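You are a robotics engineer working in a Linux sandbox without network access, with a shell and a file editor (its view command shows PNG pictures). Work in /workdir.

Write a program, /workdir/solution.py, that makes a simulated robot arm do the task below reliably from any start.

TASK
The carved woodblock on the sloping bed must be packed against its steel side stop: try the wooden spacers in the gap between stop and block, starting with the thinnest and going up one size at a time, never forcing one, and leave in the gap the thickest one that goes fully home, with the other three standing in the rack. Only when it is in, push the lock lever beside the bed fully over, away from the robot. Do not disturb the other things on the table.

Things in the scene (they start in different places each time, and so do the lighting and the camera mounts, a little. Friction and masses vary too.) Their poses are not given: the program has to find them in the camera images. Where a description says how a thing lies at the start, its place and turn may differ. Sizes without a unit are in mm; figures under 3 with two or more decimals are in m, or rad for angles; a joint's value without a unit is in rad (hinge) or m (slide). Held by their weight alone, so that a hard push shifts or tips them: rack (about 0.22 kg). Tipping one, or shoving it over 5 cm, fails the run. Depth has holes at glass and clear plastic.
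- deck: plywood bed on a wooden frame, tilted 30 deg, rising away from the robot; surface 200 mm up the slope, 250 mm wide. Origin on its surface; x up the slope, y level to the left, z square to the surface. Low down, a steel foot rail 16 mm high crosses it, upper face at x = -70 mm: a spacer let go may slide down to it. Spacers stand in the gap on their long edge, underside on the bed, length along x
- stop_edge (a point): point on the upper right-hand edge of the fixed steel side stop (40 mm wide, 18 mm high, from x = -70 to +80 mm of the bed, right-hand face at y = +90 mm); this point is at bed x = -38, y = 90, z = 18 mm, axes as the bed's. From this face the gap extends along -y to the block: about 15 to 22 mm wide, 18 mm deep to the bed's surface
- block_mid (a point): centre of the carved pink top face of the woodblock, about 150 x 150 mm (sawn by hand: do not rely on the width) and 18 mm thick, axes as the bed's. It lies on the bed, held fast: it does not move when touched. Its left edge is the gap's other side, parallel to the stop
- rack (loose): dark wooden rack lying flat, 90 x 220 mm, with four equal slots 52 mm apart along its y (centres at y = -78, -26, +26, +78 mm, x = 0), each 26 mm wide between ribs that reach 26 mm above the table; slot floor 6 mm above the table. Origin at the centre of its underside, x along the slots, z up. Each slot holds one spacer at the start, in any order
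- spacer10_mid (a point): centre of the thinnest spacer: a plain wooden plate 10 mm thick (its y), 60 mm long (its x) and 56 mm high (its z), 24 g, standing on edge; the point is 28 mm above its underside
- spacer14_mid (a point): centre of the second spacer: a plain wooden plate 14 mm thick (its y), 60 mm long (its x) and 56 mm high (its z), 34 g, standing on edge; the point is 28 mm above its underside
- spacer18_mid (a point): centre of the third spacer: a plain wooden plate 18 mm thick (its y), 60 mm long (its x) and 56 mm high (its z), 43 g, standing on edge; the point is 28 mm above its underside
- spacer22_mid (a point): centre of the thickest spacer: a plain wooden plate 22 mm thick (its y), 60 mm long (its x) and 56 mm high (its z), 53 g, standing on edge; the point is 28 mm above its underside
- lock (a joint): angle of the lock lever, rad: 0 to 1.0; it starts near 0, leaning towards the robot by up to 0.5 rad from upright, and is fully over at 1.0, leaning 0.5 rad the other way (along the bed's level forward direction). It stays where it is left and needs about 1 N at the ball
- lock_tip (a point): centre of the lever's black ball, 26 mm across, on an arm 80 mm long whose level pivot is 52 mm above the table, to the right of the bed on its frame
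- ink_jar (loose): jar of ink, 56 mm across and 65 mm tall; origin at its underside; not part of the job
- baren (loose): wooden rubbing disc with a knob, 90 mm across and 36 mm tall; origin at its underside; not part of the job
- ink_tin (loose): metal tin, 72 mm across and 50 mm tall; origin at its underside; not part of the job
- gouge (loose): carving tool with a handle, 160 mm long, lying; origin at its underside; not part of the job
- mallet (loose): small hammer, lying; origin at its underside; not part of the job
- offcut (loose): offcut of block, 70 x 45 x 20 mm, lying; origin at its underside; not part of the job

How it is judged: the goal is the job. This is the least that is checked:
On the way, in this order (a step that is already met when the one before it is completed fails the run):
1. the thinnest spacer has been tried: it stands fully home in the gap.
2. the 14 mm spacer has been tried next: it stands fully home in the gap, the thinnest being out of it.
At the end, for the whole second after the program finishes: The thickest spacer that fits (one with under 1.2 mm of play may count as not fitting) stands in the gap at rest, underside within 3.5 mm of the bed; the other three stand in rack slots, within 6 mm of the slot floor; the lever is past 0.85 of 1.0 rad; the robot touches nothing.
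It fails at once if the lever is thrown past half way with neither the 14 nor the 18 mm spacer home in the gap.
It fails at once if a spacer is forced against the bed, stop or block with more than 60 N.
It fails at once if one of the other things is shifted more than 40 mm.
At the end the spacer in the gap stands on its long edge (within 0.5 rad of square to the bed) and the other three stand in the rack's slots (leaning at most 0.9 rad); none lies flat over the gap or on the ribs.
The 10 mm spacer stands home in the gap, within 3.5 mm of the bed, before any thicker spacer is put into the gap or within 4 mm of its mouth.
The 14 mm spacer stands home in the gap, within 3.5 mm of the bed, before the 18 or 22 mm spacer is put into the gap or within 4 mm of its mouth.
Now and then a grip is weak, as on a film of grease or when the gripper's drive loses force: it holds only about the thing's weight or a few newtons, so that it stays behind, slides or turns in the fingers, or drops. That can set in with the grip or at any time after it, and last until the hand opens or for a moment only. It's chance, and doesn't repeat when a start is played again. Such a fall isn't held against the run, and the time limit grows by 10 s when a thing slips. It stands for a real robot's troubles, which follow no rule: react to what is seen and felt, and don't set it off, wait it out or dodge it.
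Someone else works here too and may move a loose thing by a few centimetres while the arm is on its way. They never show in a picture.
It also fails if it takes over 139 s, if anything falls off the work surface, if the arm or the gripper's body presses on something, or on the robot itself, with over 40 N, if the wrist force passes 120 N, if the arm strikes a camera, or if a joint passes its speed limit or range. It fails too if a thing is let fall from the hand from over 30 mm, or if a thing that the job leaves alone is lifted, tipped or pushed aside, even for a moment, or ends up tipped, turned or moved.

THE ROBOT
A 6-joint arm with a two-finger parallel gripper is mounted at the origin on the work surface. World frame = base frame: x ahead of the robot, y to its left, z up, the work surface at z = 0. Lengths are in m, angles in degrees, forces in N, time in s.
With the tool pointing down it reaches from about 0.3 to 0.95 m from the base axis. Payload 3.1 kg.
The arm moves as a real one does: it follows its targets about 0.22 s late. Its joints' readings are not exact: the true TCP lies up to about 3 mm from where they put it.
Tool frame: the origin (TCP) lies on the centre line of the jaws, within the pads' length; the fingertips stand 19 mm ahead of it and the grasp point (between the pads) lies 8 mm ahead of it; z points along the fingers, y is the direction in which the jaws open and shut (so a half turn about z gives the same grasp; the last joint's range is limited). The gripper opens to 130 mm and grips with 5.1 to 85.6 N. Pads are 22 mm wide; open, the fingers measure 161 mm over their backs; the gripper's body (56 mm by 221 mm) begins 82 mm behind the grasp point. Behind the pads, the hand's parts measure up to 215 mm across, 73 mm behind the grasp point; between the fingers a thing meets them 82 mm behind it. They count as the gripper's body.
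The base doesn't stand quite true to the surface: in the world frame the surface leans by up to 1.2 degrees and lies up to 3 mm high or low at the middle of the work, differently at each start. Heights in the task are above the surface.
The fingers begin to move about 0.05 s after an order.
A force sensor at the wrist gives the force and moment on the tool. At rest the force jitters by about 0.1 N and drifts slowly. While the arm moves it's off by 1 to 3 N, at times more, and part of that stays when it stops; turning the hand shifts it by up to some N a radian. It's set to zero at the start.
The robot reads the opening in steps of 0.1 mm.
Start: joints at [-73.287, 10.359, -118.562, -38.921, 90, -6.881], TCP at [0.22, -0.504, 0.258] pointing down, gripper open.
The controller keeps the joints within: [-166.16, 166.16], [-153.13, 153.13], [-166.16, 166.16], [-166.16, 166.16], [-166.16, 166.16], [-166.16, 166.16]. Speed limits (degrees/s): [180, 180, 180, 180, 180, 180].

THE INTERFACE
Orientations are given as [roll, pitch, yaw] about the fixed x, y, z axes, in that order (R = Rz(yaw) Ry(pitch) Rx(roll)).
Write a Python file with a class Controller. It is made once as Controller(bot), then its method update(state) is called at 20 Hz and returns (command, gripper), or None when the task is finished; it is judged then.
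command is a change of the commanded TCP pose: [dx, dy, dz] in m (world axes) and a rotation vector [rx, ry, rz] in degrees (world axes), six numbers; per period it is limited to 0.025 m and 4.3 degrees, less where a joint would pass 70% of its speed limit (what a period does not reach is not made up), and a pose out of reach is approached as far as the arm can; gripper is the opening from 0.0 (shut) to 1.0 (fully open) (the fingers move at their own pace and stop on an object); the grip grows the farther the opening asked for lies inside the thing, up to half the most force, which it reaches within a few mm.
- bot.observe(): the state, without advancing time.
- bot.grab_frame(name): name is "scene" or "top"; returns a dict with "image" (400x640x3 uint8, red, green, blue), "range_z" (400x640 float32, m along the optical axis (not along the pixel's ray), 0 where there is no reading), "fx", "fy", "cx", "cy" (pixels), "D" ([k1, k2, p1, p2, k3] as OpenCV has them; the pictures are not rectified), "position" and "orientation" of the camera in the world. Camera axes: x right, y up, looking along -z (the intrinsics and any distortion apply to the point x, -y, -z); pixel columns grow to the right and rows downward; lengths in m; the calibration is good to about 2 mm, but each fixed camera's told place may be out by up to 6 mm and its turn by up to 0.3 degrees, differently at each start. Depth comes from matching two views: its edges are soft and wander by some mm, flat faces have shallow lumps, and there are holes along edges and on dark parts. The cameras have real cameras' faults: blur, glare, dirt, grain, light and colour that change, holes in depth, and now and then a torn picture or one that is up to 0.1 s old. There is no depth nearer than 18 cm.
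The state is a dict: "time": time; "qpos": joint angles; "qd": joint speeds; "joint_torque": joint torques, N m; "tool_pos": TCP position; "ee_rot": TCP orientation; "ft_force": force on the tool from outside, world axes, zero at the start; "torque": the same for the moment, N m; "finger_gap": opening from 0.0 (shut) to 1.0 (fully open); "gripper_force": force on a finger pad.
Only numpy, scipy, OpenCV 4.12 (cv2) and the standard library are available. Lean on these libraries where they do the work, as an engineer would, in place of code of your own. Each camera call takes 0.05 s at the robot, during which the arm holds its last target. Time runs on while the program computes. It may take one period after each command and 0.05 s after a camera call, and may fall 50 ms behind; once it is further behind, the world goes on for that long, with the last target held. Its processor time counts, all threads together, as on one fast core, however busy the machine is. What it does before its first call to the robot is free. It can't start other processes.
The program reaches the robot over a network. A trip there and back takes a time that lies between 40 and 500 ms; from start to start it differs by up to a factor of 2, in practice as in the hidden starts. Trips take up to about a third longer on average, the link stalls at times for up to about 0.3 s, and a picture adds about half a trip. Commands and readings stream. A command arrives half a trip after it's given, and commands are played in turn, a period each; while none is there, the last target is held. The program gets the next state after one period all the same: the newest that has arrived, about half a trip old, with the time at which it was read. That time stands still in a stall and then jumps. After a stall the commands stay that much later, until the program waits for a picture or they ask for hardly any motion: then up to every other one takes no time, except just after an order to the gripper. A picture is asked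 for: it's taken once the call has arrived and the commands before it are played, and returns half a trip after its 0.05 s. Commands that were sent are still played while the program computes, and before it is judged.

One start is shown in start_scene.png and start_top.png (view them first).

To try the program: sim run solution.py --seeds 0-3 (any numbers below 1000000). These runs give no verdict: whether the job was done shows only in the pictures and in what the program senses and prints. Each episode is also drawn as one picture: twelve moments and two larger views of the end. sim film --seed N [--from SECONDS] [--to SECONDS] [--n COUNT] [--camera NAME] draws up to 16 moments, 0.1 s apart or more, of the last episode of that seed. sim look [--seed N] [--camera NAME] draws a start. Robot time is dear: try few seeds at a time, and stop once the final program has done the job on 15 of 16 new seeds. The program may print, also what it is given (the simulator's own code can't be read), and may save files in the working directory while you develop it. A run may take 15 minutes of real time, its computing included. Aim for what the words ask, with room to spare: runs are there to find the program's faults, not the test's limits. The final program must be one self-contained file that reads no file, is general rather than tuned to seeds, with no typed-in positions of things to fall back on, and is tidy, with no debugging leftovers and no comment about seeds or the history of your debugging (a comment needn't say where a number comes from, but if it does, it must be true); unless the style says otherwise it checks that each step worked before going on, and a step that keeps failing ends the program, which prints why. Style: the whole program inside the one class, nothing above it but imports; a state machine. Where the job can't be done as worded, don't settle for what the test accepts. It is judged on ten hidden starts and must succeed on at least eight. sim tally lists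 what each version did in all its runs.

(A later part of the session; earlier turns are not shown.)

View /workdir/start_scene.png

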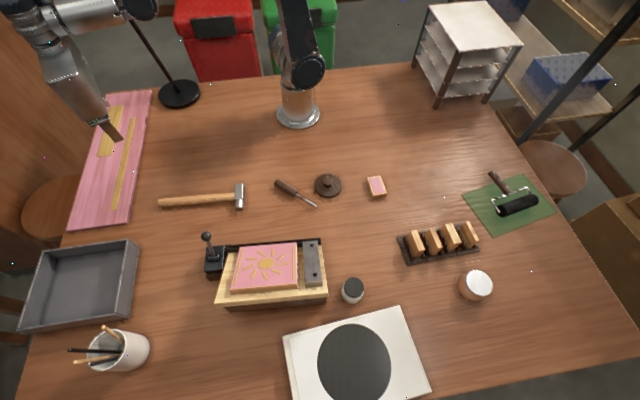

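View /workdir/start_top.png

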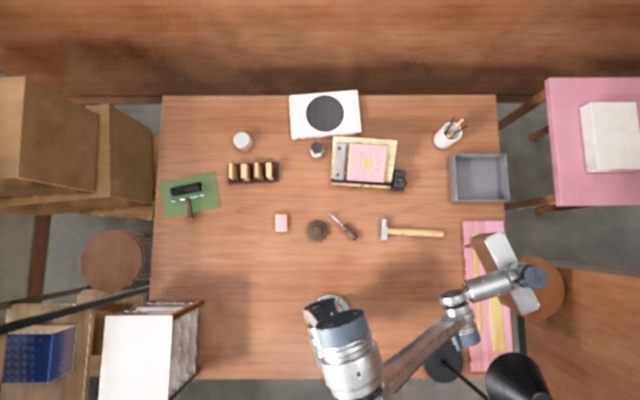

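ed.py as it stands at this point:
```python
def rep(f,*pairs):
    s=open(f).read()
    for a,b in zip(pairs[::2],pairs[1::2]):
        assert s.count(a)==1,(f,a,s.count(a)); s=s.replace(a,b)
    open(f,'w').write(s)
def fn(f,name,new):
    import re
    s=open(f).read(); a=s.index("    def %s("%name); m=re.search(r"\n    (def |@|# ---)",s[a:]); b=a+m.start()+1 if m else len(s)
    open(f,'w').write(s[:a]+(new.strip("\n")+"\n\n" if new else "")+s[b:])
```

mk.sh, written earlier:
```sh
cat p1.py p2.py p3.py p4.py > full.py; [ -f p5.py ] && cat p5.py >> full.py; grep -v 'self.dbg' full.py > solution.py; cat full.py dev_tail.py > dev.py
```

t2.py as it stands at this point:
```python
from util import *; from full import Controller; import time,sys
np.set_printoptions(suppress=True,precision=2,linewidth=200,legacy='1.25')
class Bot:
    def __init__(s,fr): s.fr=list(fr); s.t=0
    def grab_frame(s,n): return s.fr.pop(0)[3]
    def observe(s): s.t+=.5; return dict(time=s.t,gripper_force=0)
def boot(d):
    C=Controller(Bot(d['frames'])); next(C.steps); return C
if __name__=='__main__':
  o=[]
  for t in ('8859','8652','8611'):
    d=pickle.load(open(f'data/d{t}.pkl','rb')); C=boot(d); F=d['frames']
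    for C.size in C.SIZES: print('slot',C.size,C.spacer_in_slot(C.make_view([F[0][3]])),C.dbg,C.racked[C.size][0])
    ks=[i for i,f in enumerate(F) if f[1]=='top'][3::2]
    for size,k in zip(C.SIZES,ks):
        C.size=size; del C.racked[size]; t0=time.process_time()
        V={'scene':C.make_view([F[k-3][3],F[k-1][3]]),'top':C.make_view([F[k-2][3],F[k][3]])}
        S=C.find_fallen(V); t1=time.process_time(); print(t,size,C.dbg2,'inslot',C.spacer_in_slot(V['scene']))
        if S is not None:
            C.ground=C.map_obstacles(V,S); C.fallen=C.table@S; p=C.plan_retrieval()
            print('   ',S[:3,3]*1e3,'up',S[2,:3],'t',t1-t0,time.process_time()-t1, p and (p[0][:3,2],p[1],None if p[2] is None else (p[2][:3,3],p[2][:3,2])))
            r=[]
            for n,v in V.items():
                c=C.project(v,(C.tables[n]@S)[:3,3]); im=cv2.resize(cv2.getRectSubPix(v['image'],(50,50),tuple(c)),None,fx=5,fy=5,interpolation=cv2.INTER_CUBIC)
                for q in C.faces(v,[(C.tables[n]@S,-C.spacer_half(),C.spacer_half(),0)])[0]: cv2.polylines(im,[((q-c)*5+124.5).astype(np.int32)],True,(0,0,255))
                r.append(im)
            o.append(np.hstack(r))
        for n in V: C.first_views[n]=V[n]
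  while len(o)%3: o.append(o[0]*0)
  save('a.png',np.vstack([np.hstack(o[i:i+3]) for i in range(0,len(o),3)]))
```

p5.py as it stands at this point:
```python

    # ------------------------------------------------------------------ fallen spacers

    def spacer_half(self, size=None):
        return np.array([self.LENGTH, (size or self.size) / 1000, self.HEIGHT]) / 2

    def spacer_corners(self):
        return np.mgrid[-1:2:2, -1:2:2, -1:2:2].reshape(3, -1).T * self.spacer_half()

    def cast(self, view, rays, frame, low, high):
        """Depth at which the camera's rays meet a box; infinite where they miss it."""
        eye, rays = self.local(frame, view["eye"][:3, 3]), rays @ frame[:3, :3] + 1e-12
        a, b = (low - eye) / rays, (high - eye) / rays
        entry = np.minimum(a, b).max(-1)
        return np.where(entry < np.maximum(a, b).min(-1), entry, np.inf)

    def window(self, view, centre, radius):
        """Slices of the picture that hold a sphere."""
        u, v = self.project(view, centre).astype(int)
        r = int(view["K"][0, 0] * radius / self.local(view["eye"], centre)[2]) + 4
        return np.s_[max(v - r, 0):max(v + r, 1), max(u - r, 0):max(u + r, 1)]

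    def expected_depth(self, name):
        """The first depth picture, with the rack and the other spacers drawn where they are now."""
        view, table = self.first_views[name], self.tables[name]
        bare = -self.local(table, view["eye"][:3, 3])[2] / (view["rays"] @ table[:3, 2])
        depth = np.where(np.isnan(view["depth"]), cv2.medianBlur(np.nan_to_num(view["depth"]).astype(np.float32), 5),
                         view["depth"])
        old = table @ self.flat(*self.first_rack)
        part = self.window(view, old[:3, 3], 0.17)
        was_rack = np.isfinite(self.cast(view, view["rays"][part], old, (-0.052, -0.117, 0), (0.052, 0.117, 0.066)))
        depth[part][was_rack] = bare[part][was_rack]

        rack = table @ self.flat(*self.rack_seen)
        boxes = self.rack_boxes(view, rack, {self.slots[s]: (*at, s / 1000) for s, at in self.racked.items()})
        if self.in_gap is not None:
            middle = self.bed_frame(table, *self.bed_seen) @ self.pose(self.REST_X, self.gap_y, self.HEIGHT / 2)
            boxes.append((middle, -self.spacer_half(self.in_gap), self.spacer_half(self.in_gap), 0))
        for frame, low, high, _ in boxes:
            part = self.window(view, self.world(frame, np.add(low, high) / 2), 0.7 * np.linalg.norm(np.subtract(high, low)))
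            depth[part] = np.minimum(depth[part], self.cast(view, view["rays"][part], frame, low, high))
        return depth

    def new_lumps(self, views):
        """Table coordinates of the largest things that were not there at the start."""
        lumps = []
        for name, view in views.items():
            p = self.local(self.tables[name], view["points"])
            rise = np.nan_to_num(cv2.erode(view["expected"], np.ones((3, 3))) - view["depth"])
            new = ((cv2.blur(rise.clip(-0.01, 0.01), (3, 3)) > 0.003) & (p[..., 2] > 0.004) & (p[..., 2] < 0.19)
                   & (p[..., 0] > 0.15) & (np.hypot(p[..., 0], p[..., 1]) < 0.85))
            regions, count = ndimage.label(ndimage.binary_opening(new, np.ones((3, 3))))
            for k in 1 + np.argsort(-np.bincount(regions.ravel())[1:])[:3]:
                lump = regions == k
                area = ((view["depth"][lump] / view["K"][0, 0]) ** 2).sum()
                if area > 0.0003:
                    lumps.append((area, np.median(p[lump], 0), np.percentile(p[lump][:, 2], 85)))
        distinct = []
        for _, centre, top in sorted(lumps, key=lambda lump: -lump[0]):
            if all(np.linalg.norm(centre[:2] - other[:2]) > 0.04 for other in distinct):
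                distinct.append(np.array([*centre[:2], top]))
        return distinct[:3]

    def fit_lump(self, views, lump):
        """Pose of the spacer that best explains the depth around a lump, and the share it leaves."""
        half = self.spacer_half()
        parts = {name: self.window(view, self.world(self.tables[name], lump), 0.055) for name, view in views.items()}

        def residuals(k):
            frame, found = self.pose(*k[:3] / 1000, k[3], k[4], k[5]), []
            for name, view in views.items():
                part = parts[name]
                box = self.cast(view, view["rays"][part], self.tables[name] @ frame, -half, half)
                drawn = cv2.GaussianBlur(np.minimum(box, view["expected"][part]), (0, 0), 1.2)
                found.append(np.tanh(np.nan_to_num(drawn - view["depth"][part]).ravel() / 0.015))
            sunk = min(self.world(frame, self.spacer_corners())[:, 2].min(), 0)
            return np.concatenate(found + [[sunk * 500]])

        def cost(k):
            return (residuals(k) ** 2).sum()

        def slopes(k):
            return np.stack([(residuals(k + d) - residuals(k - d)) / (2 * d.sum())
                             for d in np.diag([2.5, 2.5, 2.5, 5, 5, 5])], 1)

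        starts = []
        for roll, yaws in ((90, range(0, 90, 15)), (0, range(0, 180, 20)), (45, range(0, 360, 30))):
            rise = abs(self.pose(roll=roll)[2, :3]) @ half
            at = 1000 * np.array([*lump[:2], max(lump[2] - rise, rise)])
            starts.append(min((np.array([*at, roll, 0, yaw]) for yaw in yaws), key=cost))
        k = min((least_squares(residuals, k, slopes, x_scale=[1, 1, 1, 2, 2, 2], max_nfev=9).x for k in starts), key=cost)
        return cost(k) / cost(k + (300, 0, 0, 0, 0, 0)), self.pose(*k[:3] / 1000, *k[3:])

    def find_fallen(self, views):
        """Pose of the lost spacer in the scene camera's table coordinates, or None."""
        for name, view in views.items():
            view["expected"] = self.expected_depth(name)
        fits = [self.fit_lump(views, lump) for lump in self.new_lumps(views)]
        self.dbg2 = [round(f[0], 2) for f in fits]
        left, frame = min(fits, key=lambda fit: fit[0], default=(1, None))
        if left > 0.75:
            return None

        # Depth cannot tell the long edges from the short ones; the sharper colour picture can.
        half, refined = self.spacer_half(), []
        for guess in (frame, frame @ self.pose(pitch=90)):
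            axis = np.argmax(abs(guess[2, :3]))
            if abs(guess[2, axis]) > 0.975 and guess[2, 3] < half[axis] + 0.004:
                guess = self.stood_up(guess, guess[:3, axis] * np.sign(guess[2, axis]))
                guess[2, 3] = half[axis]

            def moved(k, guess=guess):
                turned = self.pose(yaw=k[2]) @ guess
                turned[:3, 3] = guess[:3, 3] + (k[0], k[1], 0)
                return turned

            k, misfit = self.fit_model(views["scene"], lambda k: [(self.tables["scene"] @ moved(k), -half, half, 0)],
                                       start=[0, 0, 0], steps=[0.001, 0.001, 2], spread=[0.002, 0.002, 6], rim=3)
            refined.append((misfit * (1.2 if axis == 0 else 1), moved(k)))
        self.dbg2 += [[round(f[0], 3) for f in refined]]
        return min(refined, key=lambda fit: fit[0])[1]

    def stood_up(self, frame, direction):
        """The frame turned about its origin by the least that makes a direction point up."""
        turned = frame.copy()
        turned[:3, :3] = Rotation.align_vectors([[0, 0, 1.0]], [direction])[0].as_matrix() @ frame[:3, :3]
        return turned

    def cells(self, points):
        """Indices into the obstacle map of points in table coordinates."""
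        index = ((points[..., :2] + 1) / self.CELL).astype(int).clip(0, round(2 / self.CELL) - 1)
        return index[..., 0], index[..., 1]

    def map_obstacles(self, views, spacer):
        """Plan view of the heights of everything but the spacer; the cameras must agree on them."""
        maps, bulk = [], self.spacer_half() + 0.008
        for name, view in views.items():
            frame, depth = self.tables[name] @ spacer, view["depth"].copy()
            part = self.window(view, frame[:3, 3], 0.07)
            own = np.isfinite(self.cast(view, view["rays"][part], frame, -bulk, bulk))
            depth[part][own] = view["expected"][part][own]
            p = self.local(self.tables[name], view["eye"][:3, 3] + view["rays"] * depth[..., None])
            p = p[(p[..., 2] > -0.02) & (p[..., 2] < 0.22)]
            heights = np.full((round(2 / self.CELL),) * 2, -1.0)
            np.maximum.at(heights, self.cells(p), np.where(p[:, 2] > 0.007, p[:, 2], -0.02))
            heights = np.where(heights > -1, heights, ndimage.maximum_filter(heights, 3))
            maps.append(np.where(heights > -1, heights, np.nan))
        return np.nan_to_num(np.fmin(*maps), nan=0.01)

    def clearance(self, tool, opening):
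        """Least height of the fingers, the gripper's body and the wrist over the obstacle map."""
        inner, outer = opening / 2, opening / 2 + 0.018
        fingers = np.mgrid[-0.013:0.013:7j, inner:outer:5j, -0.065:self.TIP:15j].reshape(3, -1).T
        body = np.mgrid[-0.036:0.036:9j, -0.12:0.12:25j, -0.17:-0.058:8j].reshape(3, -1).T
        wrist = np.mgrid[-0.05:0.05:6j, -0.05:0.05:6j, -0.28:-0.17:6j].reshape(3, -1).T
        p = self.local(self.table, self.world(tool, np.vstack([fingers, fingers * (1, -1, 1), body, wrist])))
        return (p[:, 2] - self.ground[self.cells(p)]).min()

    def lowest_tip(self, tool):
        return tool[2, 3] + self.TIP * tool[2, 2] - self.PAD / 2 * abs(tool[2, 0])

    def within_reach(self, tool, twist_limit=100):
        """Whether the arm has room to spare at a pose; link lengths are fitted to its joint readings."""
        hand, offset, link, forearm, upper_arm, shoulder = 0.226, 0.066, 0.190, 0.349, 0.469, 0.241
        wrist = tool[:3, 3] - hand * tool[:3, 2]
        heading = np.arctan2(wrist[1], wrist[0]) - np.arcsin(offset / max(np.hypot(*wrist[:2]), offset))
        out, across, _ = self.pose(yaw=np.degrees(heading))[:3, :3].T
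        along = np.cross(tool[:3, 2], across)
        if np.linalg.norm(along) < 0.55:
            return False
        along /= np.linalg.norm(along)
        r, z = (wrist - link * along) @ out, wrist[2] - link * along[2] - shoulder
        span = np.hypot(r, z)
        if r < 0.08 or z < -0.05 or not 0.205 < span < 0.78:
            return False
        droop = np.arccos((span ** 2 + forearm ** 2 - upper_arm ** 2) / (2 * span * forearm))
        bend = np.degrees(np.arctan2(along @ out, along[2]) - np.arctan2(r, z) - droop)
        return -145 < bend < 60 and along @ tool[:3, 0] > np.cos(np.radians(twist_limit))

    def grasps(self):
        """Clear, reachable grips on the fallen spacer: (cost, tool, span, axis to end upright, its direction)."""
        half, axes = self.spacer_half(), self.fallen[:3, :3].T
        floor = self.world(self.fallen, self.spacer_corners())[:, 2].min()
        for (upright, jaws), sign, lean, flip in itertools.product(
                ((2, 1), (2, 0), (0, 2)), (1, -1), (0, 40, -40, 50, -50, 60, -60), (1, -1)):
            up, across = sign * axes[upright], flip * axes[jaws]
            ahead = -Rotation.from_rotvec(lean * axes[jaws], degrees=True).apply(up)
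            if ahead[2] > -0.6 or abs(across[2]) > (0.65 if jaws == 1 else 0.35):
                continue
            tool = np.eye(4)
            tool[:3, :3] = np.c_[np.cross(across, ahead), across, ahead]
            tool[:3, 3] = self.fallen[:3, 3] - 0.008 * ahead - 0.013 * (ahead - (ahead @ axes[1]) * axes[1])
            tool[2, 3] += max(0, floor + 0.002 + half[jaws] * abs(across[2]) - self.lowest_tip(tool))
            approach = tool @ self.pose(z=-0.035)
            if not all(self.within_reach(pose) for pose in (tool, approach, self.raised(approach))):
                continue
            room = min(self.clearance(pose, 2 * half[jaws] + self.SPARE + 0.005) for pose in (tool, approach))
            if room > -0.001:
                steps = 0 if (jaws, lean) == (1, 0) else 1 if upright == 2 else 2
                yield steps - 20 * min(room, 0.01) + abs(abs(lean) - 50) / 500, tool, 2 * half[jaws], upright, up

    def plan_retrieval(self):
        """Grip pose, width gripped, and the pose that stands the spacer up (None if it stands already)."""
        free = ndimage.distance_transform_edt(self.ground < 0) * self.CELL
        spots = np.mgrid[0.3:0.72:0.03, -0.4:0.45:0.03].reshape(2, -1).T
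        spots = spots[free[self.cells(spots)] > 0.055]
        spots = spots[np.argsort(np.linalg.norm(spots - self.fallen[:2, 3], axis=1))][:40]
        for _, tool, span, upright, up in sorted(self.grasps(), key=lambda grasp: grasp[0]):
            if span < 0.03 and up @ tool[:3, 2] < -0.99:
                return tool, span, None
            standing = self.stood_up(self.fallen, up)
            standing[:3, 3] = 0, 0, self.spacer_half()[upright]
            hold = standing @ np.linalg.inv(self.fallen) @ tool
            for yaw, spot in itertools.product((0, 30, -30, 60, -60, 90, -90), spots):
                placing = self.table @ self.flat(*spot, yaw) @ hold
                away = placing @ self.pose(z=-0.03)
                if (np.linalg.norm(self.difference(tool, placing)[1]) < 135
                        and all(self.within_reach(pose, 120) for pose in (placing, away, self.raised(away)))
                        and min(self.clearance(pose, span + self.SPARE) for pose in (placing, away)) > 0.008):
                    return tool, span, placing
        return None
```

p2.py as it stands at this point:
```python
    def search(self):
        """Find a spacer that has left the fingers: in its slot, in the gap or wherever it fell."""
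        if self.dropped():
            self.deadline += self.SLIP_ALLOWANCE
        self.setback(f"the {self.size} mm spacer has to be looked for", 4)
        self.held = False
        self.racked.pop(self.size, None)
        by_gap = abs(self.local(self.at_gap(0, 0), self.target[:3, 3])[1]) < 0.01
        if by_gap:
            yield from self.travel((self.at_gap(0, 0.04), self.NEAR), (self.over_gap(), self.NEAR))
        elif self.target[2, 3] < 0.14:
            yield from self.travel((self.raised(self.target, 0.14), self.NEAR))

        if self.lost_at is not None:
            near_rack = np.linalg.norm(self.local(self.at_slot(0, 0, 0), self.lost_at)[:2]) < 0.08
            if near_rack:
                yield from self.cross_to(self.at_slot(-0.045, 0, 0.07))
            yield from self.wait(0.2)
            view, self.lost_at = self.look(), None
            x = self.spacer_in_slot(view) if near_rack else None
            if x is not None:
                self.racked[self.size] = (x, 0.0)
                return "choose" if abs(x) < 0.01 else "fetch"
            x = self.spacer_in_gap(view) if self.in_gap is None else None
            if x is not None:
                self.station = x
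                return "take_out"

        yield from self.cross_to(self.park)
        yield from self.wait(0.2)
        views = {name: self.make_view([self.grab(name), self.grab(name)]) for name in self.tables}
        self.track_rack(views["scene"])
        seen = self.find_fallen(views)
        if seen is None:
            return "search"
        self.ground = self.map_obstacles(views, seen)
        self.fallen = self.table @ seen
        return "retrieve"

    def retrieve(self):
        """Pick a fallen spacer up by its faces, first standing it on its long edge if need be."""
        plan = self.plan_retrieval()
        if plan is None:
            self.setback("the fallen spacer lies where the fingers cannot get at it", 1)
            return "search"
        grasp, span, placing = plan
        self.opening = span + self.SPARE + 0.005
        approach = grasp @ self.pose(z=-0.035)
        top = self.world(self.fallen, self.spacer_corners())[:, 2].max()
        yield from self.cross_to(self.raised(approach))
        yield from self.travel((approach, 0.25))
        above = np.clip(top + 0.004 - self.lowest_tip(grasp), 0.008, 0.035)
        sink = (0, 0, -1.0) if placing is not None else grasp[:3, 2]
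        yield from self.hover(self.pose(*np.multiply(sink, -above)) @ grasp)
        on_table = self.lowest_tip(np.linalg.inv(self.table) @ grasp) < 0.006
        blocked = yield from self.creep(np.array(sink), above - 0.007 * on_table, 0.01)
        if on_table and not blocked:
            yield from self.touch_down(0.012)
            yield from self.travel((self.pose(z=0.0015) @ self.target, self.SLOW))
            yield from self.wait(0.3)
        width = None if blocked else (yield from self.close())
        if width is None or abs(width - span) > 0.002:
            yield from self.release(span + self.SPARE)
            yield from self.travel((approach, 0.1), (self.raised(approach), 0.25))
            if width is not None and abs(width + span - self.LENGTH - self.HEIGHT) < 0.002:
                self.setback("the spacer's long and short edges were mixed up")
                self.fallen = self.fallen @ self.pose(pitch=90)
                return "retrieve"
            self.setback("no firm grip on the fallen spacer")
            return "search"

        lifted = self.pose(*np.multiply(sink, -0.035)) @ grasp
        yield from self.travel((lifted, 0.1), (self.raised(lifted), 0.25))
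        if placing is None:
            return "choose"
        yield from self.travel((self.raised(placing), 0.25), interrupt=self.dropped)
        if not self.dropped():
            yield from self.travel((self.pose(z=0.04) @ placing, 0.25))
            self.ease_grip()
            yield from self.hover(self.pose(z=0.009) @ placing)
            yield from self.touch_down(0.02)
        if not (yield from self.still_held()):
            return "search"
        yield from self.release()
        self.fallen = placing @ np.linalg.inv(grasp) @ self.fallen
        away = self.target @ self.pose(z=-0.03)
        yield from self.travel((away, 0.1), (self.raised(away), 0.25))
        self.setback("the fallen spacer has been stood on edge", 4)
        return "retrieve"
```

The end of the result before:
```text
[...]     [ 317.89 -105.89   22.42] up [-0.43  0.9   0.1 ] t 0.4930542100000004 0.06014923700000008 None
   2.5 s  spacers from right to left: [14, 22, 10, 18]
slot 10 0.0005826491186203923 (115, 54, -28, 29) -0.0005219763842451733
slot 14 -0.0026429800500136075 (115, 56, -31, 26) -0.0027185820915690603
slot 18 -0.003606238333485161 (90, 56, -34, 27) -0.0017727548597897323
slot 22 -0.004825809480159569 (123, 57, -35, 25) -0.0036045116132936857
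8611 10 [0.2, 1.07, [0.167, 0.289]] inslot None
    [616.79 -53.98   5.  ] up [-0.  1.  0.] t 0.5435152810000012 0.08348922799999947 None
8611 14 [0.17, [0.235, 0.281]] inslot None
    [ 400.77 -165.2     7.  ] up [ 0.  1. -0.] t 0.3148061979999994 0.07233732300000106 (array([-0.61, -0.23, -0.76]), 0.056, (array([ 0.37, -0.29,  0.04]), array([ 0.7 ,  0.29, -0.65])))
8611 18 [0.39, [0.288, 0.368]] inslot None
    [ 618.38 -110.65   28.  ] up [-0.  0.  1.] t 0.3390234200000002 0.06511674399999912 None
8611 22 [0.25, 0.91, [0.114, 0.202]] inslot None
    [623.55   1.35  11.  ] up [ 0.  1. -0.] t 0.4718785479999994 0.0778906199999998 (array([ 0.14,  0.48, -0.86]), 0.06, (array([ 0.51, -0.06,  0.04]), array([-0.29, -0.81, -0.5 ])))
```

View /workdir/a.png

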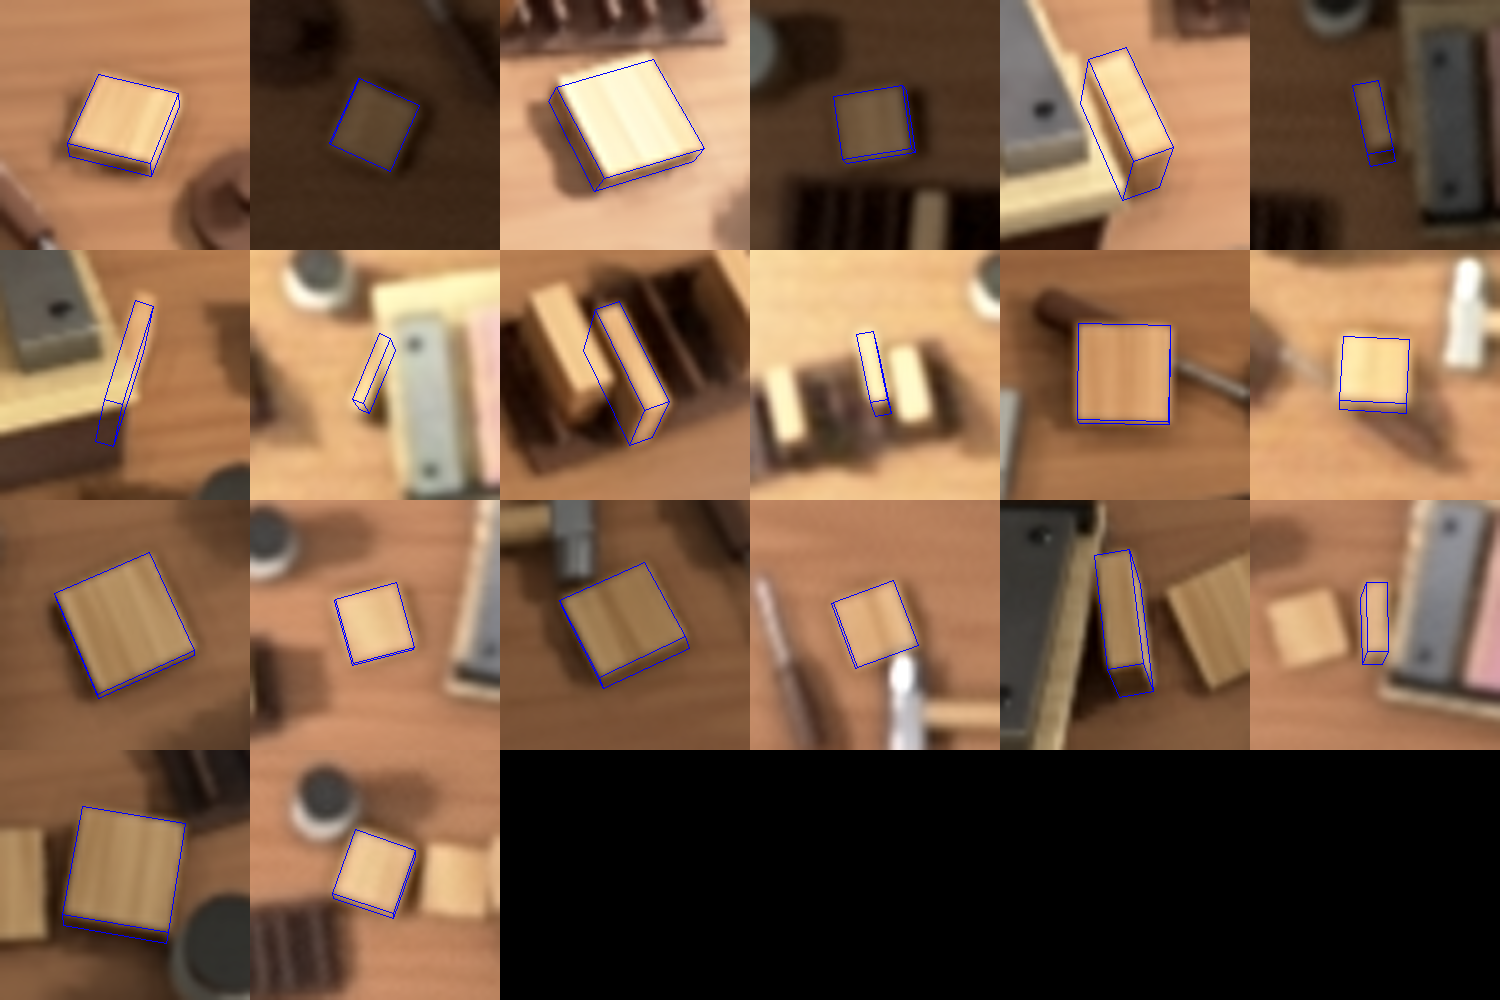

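```bash
cd /workdir; python3 - <<'E'
from ed import *
fn('p5.py','grasps','''
    def grasps(self, spacer, most_moves=2):
        """Clear, reachable grips on a fallen spacer, the best first.

        Each is (moves, tool pose, width gripped, spacer axis to be set upright, its direction).
        moves is 0 for the working grip, 1 for one that can stand the spacer on its long edge,
        and 2 for one that can only shift it to open ground.
        """
        half, axes, found = self.spacer_half(), spacer[:3, :3].T, []
        floor = self.world(spacer, self.spacer_corners())[:, 2].min()
        for (upright, jaws), sign, lean, flip in itertools.product(
                itertools.permutations(range(3), 2), (1, -1), (0, 20, -20, 40, -40, 50, -50, 60, -60), (1, -1)):
            moves = 2 if upright != 2 else 0 if (jaws, lean) == (1, 0) else 1
            up, across = sign * axes[upright], flip * axes[jaws]
            if moves > most_moves or abs(across[2]) > (0.65 if jaws == 1 else 0.45) or (moves == 2 and up[2] < 0.7):
                continue
            ahead = -Rotation.from_rotvec(lean * axes[jaws], degrees=True).apply(up)
            if ahead[2] > -0.6:
                continue
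            tool = np.eye(4)
            tool[:3, :3] = np.c_[np.cross(across, ahead), across, ahead]
            tool[:3, 3] = spacer[:3, 3] - 0.008 * ahead - 0.013 * (ahead - (ahead @ axes[1]) * axes[1])
            tool[2, 3] += max(0, floor + 0.002 + (half[jaws] + 0.025) * abs(across[2]) - self.lowest_tip(tool))
            approach = tool @ self.pose(z=-0.035)
            if not all(self.within_reach(pose) for pose in (tool, approach, self.raised(approach))):
                continue
            room = min(self.clearance(pose, 2 * half[jaws] + self.SPARE) for pose in (tool, approach))
            if room > -0.001:
                cost = moves - 20 * min(room, 0.01) + (ahead[2] + abs(lean) / 70) / 10
                found.append((cost, (moves, tool, 2 * half[jaws], upright, up)))
        return [grasp for _, grasp in sorted(found, key=lambda item: item[0])]
''')
fn('p5.py','plan_retrieval','''
    def plan_retrieval(self):
        """Grip pose, width gripped, and where to set the spacer down (None for the working grip)."""
        spots = np.mgrid[0.33:0.7:0.04, -0.4:0.45:0.04].reshape(2, -1).T
        free = ndimage.distance_transform_edt(self.ground < 0)[self.cells(spots)] * self.CELL
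        order = np.argsort(0.12 * np.linalg.norm(spots - self.fallen[:2, 3], axis=1) - np.minimum(free, 0.09))
        spots = spots[order[free[order] > 0.055]][:15]
        for moves, tool, span, upright, up in self.grasps(self.fallen)[:6]:
            if moves == 0:
                return tool, span, None
            standing = self.stood_up(self.fallen, up)
            standing[:3, 3] = 0, 0, self.spacer_half()[upright]
            hold = np.linalg.inv(self.fallen) @ tool
            for spot, yaw in itertools.product(spots, (0, 40, -40, 80, -80)):
                spacer = self.table @ self.flat(*spot, yaw) @ standing
                placing = spacer @ hold
                away = placing @ self.pose(z=-0.03)
                if (np.linalg.norm(self.difference(tool, placing)[1]) < 135
                        and all(self.within_reach(pose, 120) for pose in (placing, away, self.raised(away)))
                        and min(self.clearance(pose, span + self.SPARE) for pose in (placing, away)) > 0.008
                        and self.grasps(spacer, moves - 1)):
                    return tool, span, placing
        return None
''')
rep('p2.py',"span + self.SPARE + 0.005","span + self.SPARE")
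rep('p5.py',"misfit * (1.2 if axis == 0 else 1)","misfit * (1.1 if axis == 0 else 1)")
E
sh mk.sh; OPENBLAS_NUM_THREADS=1 python3 t2.py | grep -v ^slot
cat > drop_tail.py <<'E'
Dev=Controller
class Controller(Dev):
    n=None; legs=0; prev=None
    def hook(s,r):
        rng=np.random.default_rng(int(s.frames[0][3]['position'][0]*1e5)+SALT)
        leg=rng.integers(1,4); f=rng.uniform(0.03,.99)
        if s.state!=s.prev and s.state in('offer','put_back'): s.legs+=1; s.y0=s.target[1,3]
        s.prev=s.state
        if s.legs==leg and s.n is None and s.state in('offer','put_back'):
            g=(s.over_gap() if s.state=='offer' else s.at_slot(-.045,0,0))[1,3]
            if (s.target[1,3]-s.y0)/(g-s.y0)>f: s.n=0; print('      [test drop]',leg,round(f,2))
        if s.n is not None:
            s.n+=1
            if 3<s.n<10: return r[0],(s.size+1)/130
        return r
    def find_fallen(s,v):
        r=super().find_fallen(v); print('      [fallen]',s.dbg2,None if r is None else (r[:3,3],r[2,:3])); return r
    def plan_retrieval(s):
        p=super().plan_retrieval(); print('      [plan %.1f]'%s.now['time'],p and (p[0][:3,2],p[1],None if p[2] is None else (p[2][:3,3],p[2][:3,2]))); return p
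SALT=0
E
cat dev.py drop_tail.py > drop.py; sim run drop.py --seeds 11-14
```

```text
   2.5 s  spacers from right to left: [14, 22, 10, 18]
8859 10 [] inslot None
8859 14 [0.21, [0.183, 0.081]] inslot None
    [285.72 -57.04   7.  ] up [0. 1. 0.] t 0.28770082900000027 0.06793502399999962 (array([-0.3 , -0.71, -0.64]), 0.06, (array([ 0.43, -0.37,  0.04]), array([ 0.57,  0.29, -0.77])))
8859 18 [0.17, [0.159, 0.15]] inslot None
    [577.59 262.06   9.  ] up [-0.  1. -0.] t 0.275965963 0.08129333900000013 (array([-0.01, -0.  , -1.  ]), 0.06, (array([0.61, 0.24, 0.02]), array([-0.01, -0.  , -1.  ])))
8859 22 [0.48, [0.458, 0.48]] inslot None
    [582.92  68.92  28.  ] up [0. 0. 1.] t 0.309520091 0.07459251199999972 (array([ 0.07, -0.34, -0.94]), 0.06, (array([0.69, 0.24, 0.04]), array([ 0.07, -0.34, -0.94])))
   2.5 s  spacers from right to left: [22, 14, 18, 10]
8652 10 [0.62, [0.38, 0.782]] inslot None
    [554.02  17.06  36.63] up [-0.06  0.05  1.  ] t 0.32462678499999953 0.06816118400000004 None
8652 14 [0.43, [0.706, 0.77]] inslot None
    [567.92 176.72  36.87] up [-0.01  0.08  1.  ] t 0.3245499349999994 0.07271313200000051 (array([-0.03,  0.07, -1.  ]), 0.06, (array([0.69, 0.24, 0.05]), array([-0.01, -0.01, -1.  ])))
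8652 18 [0.32, 0.43, [0.124, 0.174]] inslot None
    [ 317.89 -105.89   22.42] up [-0.43  0.9   0.1 ] t 0.4655751100000005 0.07652650100000002 (array([-0.73, -0.  , -0.68]), 0.056, (array([0.42, 0.16, 0.02]), array([-0.35,  0.04, -0.94])))
   2.5 s  spacers from right to left: [14, 22, 10, 18]
8611 10 [0.2, 1.07, [0.167, 0.289]] inslot None
    [616.79 -53.98   5.  ] up [-0.  1.  0.] t 0.5093674939999993 0.09291224500000084 (array([-0.01,  0.01, -1.  ]), 0.06, (array([ 0.57, -0.04,  0.02]), array([-0.01,  0.01, -1.  ])))
8611 14 [0.17, [0.235, 0.281]] inslot None
    [ 400.77 -165.2     7.  ] up [ 0.  1. -0.] t 0.29751813600000077 0.096327582999999 (array([-0.01,  0.01, -1.  ]), 0.056, (array([ 0.45, -0.16,  0.02]), array([-0.01,  0.01, -1.  ])))
8611 18 [0.39, [0.288, 0.338]] inslot None
    [ 618.38 -110.65   28.  ] up [-0.  0.  1.] t 0.3208011870000007 0.0712553119999999 None
8611 22 [0.25, 0.91, [0.114, 0.202]] inslot None
    [623.55   1.35  11.  ] up [ 0.  1. -0.] t 0.4065651730000006 0.07180986299999859 (array([ 0.14,  0.48, -0.86]), 0.06, (array([ 0.49, -0.03,  0.04]), array([-0.29, -0.81, -0.5 ])))
seed 11: ran (63.03 s, 2.92 s of it while the program computed)
  peaks (forces smoothed over 0.04 s; joint_speed as a share of its limit): {'wrist_N': 14.0, 'joint_speed': 0.46}
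  printed:
       3.0 s  spacers from right to left: [18, 14, 10, 22]
          [rack 9.3] 0.58 0.06 [0. 0. 0.] [-0.11  0.06 -0.09] [-5.92  0.02]
      30.5 s  the gap is 18.9 mm wide, +2.4 mm and -0.04 deg from where it was seen
      32.5 s  the 10 mm spacer goes home
          [test drop] 3 0.43
          [weak 48.7 offer F=0.0]
      51.6 s  the 14 mm spacer has to be looked for
          [gap] None None
          [fallen] [0.36, 1.23, [0.552, 0.523]] (array([ 0.557, -0.142,  0.007]), array([-0.,  1.,  0.]))
          [plan 57.3] None
      57.3 s  the fallen spacer lies where the fingers cannot get at it
      57.3 s  the 14 mm spacer has to be looked for
          [fallen] [0.39, 1.16, [0.55, 0.521]] (array([ 0.557, -0.142,  0.007]), array([-0.,  1., -0.]))
          [plan 60.8] None
    Giving up in state 'retrieve': the fallen spacer lies where the fingers cannot get at it (2 times)
          [0.8361 trip 0.40 (0N) survey@0.0 (0N) fetch@4.2 (4N) offer@13.5 (3N) seat@20.2 (6N) gauge@23.3 (14N) seat@30.6 (11N) stand@31.7 (11N) take_out@32.7 (1N) put_back@34.1 (14N) fetch@42.0 (6N) offer@47.4 (4N) search@51.6 (3N) None@58.2 ]
seed 12: ran (25.31 s, 2.25 s of it while the program computed)
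  peaks (forces smoothed over 0.04 s; joint_speed as a share of its limit): {'wrist_N': 2.67, 'joint_speed': 0.37}
  printed:
       2.2 s  spacers from right to left: [14, 18, 22, 10]
          [test drop] 1 0.72
          [weak 13.9 offer F=0.0]
      15.6 s  the 10 mm spacer has to be looked for
          [gap] None None
          [fallen] [0.52, [0.567, 0.589]] (array([ 0.614, -0.03 ,  0.034]), array([0.021, 0.031, 0.999]))
          [plan 20.7] None
      20.7 s  the fallen spacer lies where the fingers cannot get at it
      20.7 s  the 10 mm spacer has to be looked for
          [fallen] [0.56, [0.591, 0.626]] (array([ 0.618, -0.032,  0.039]), array([-0.421, -0.051,  0.905]))
          [plan 23.4] None
    Giving up in state 'retrieve': the fallen spacer lies where the fingers cannot get at it (2 times)
          [0.8435 trip 0.28 (0N) survey@0.0 (0N) fetch@3.3 (9N) offer@12.2 (5N) search@15.6 (4N) None@21.5 ]
seed 13: stopped at 139.01 s: out of time (139.01 s, 2.58 s of it while the program computed)
  peaks (forces smoothed over 0.04 s; joint_speed as a share of its limit): {'wrist_N': 25.85, 'joint_speed': 0.52}
  printed:
       2.6 s  spacers from right to left: [22, 10, 18, 14]
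      31.7 s  the gap is 21.4 mm wide, -1.4 mm and +0.09 deg from where it was seen
      33.8 s  the 10 mm spacer goes home
          [test drop] 2 0.68
          [weak 36.8 put_back F=0.0]
          [rack 37.5] 0.5 0.34 [0. 0. 0.] [-1.68  0.68 -0.2 ] [0. 0.]
      37.5 s  the 10 mm spacer has to be looked for
          [gap] None None
          [rack 44.1] 0.56 0.27 [0. 0. 0.] [-0.8  -0.12 -1.15] [0. 0.]
          [fallen] [0.4, [0.195, 0.19]] (array([0.472, 0.231, 0.005]), array([0., 1., 0.]))
          [plan 44.1] (array([-0.009,  0.005, -1.   ]), 0.056, (array([0.53 , 0.161, 0.022]), array([-0.009,  0.005, -1.   ])))
      63.6 s  the fallen spacer has been stood on edge
          [plan 63.6] (array([ 0.085,  0.496, -0.864]), 0.06, (array([0.545, 0.173, 0.04 ]), array([-0.676, -0.544, -0.497])))
      84.2 s  the fallen spacer has been stood on edge
          [plan 84.2] (array([-0.009,  0.005, -1.   ]), 0.01, None)
          [rack 101.7] 0.55 0.09 [0. 0. 0.] [ 0.25  0.39 -0.45] [-7.67  0.38]
     113.4 s  the 14 mm spacer goes home
     128.2 s  the grip weakened: setting the spacer down again
seed 14: stopped at 139.01 s: out of time (139.01 s, 2.43 s of it while the program computed)
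  peaks (forces smoothed over 0.04 s; joint_speed as a share of its limit): {'wrist_N': 19.04, 'joint_speed': 0.54}
  printed:
       2.2 s  spacers from right to left: [18, 22, 10, 14]
      28.3 s  the gap is 18.7 mm wide, -5.2 mm and +0.41 deg from where it was seen
      30.2 s  the 10 mm spacer goes home
          [test drop] 2 0.88
          [weak 33.0 put_back F=0.0]
          [rack 33.5] 0.55 0.49 [ 4.  0. -5.] [ 0.33  0.28 -0.25] [0. 0.]
      33.5 s  the 10 mm spacer has to be looked for
          [gap] None None
          [fallen] [0.27, [0.212, 0.195]] (array([0.469, 0.236, 0.005]), array([0., 1., 0.]))
          [plan 39.5] (array([-0.75 ,  0.122, -0.65 ]), 0.06, (array([0.517, 0.328, 0.043]), array([ 0.422, -0.496, -0.759])))
      51.5 s  the spacer's long and short edges were mixed up
          [plan 51.5] (array([ 0.009, -0.006, -1.   ]), 0.056, (array([0.528, 0.275, 0.02 ]), array([ 0.009, -0.006, -1.   ])))
      66.0 s  the fallen spacer has been stood on edge
          [plan 66.0] (array([-0.121, -0.759, -0.639]), 0.06, (array([0.537, 0.3  , 0.043]), array([-0.312,  0.553, -0.772])))
      85.6 s  the fallen spacer has been stood on edge
          [plan 85.6] (array([ 0.009, -0.006, -1.   ]), 0.01, None)
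          [rack 96.2] 0.58 0.13 [4. 0. 0.] [ 2.36  0.05 -0.18] [0. 0.]
     111.5 s  the 14 mm spacer goes home
     131.9 s  the 18 mm spacer goes home
     132.5 s  no time to offer the 22 mm spacer, which is thicker than the gap
          [gap] (117, 54, -70, -13) -0.036
seed 11 drawn, picture: /workdir/pics/film_26_11.png
seed 12 drawn, picture: /workdir/pics/film_26_12.png
seed 13 drawn, picture: /workdir/pics/film_26_13.png
seed 14 drawn, picture: /workdir/pics/film_26_14.png
4 run
```

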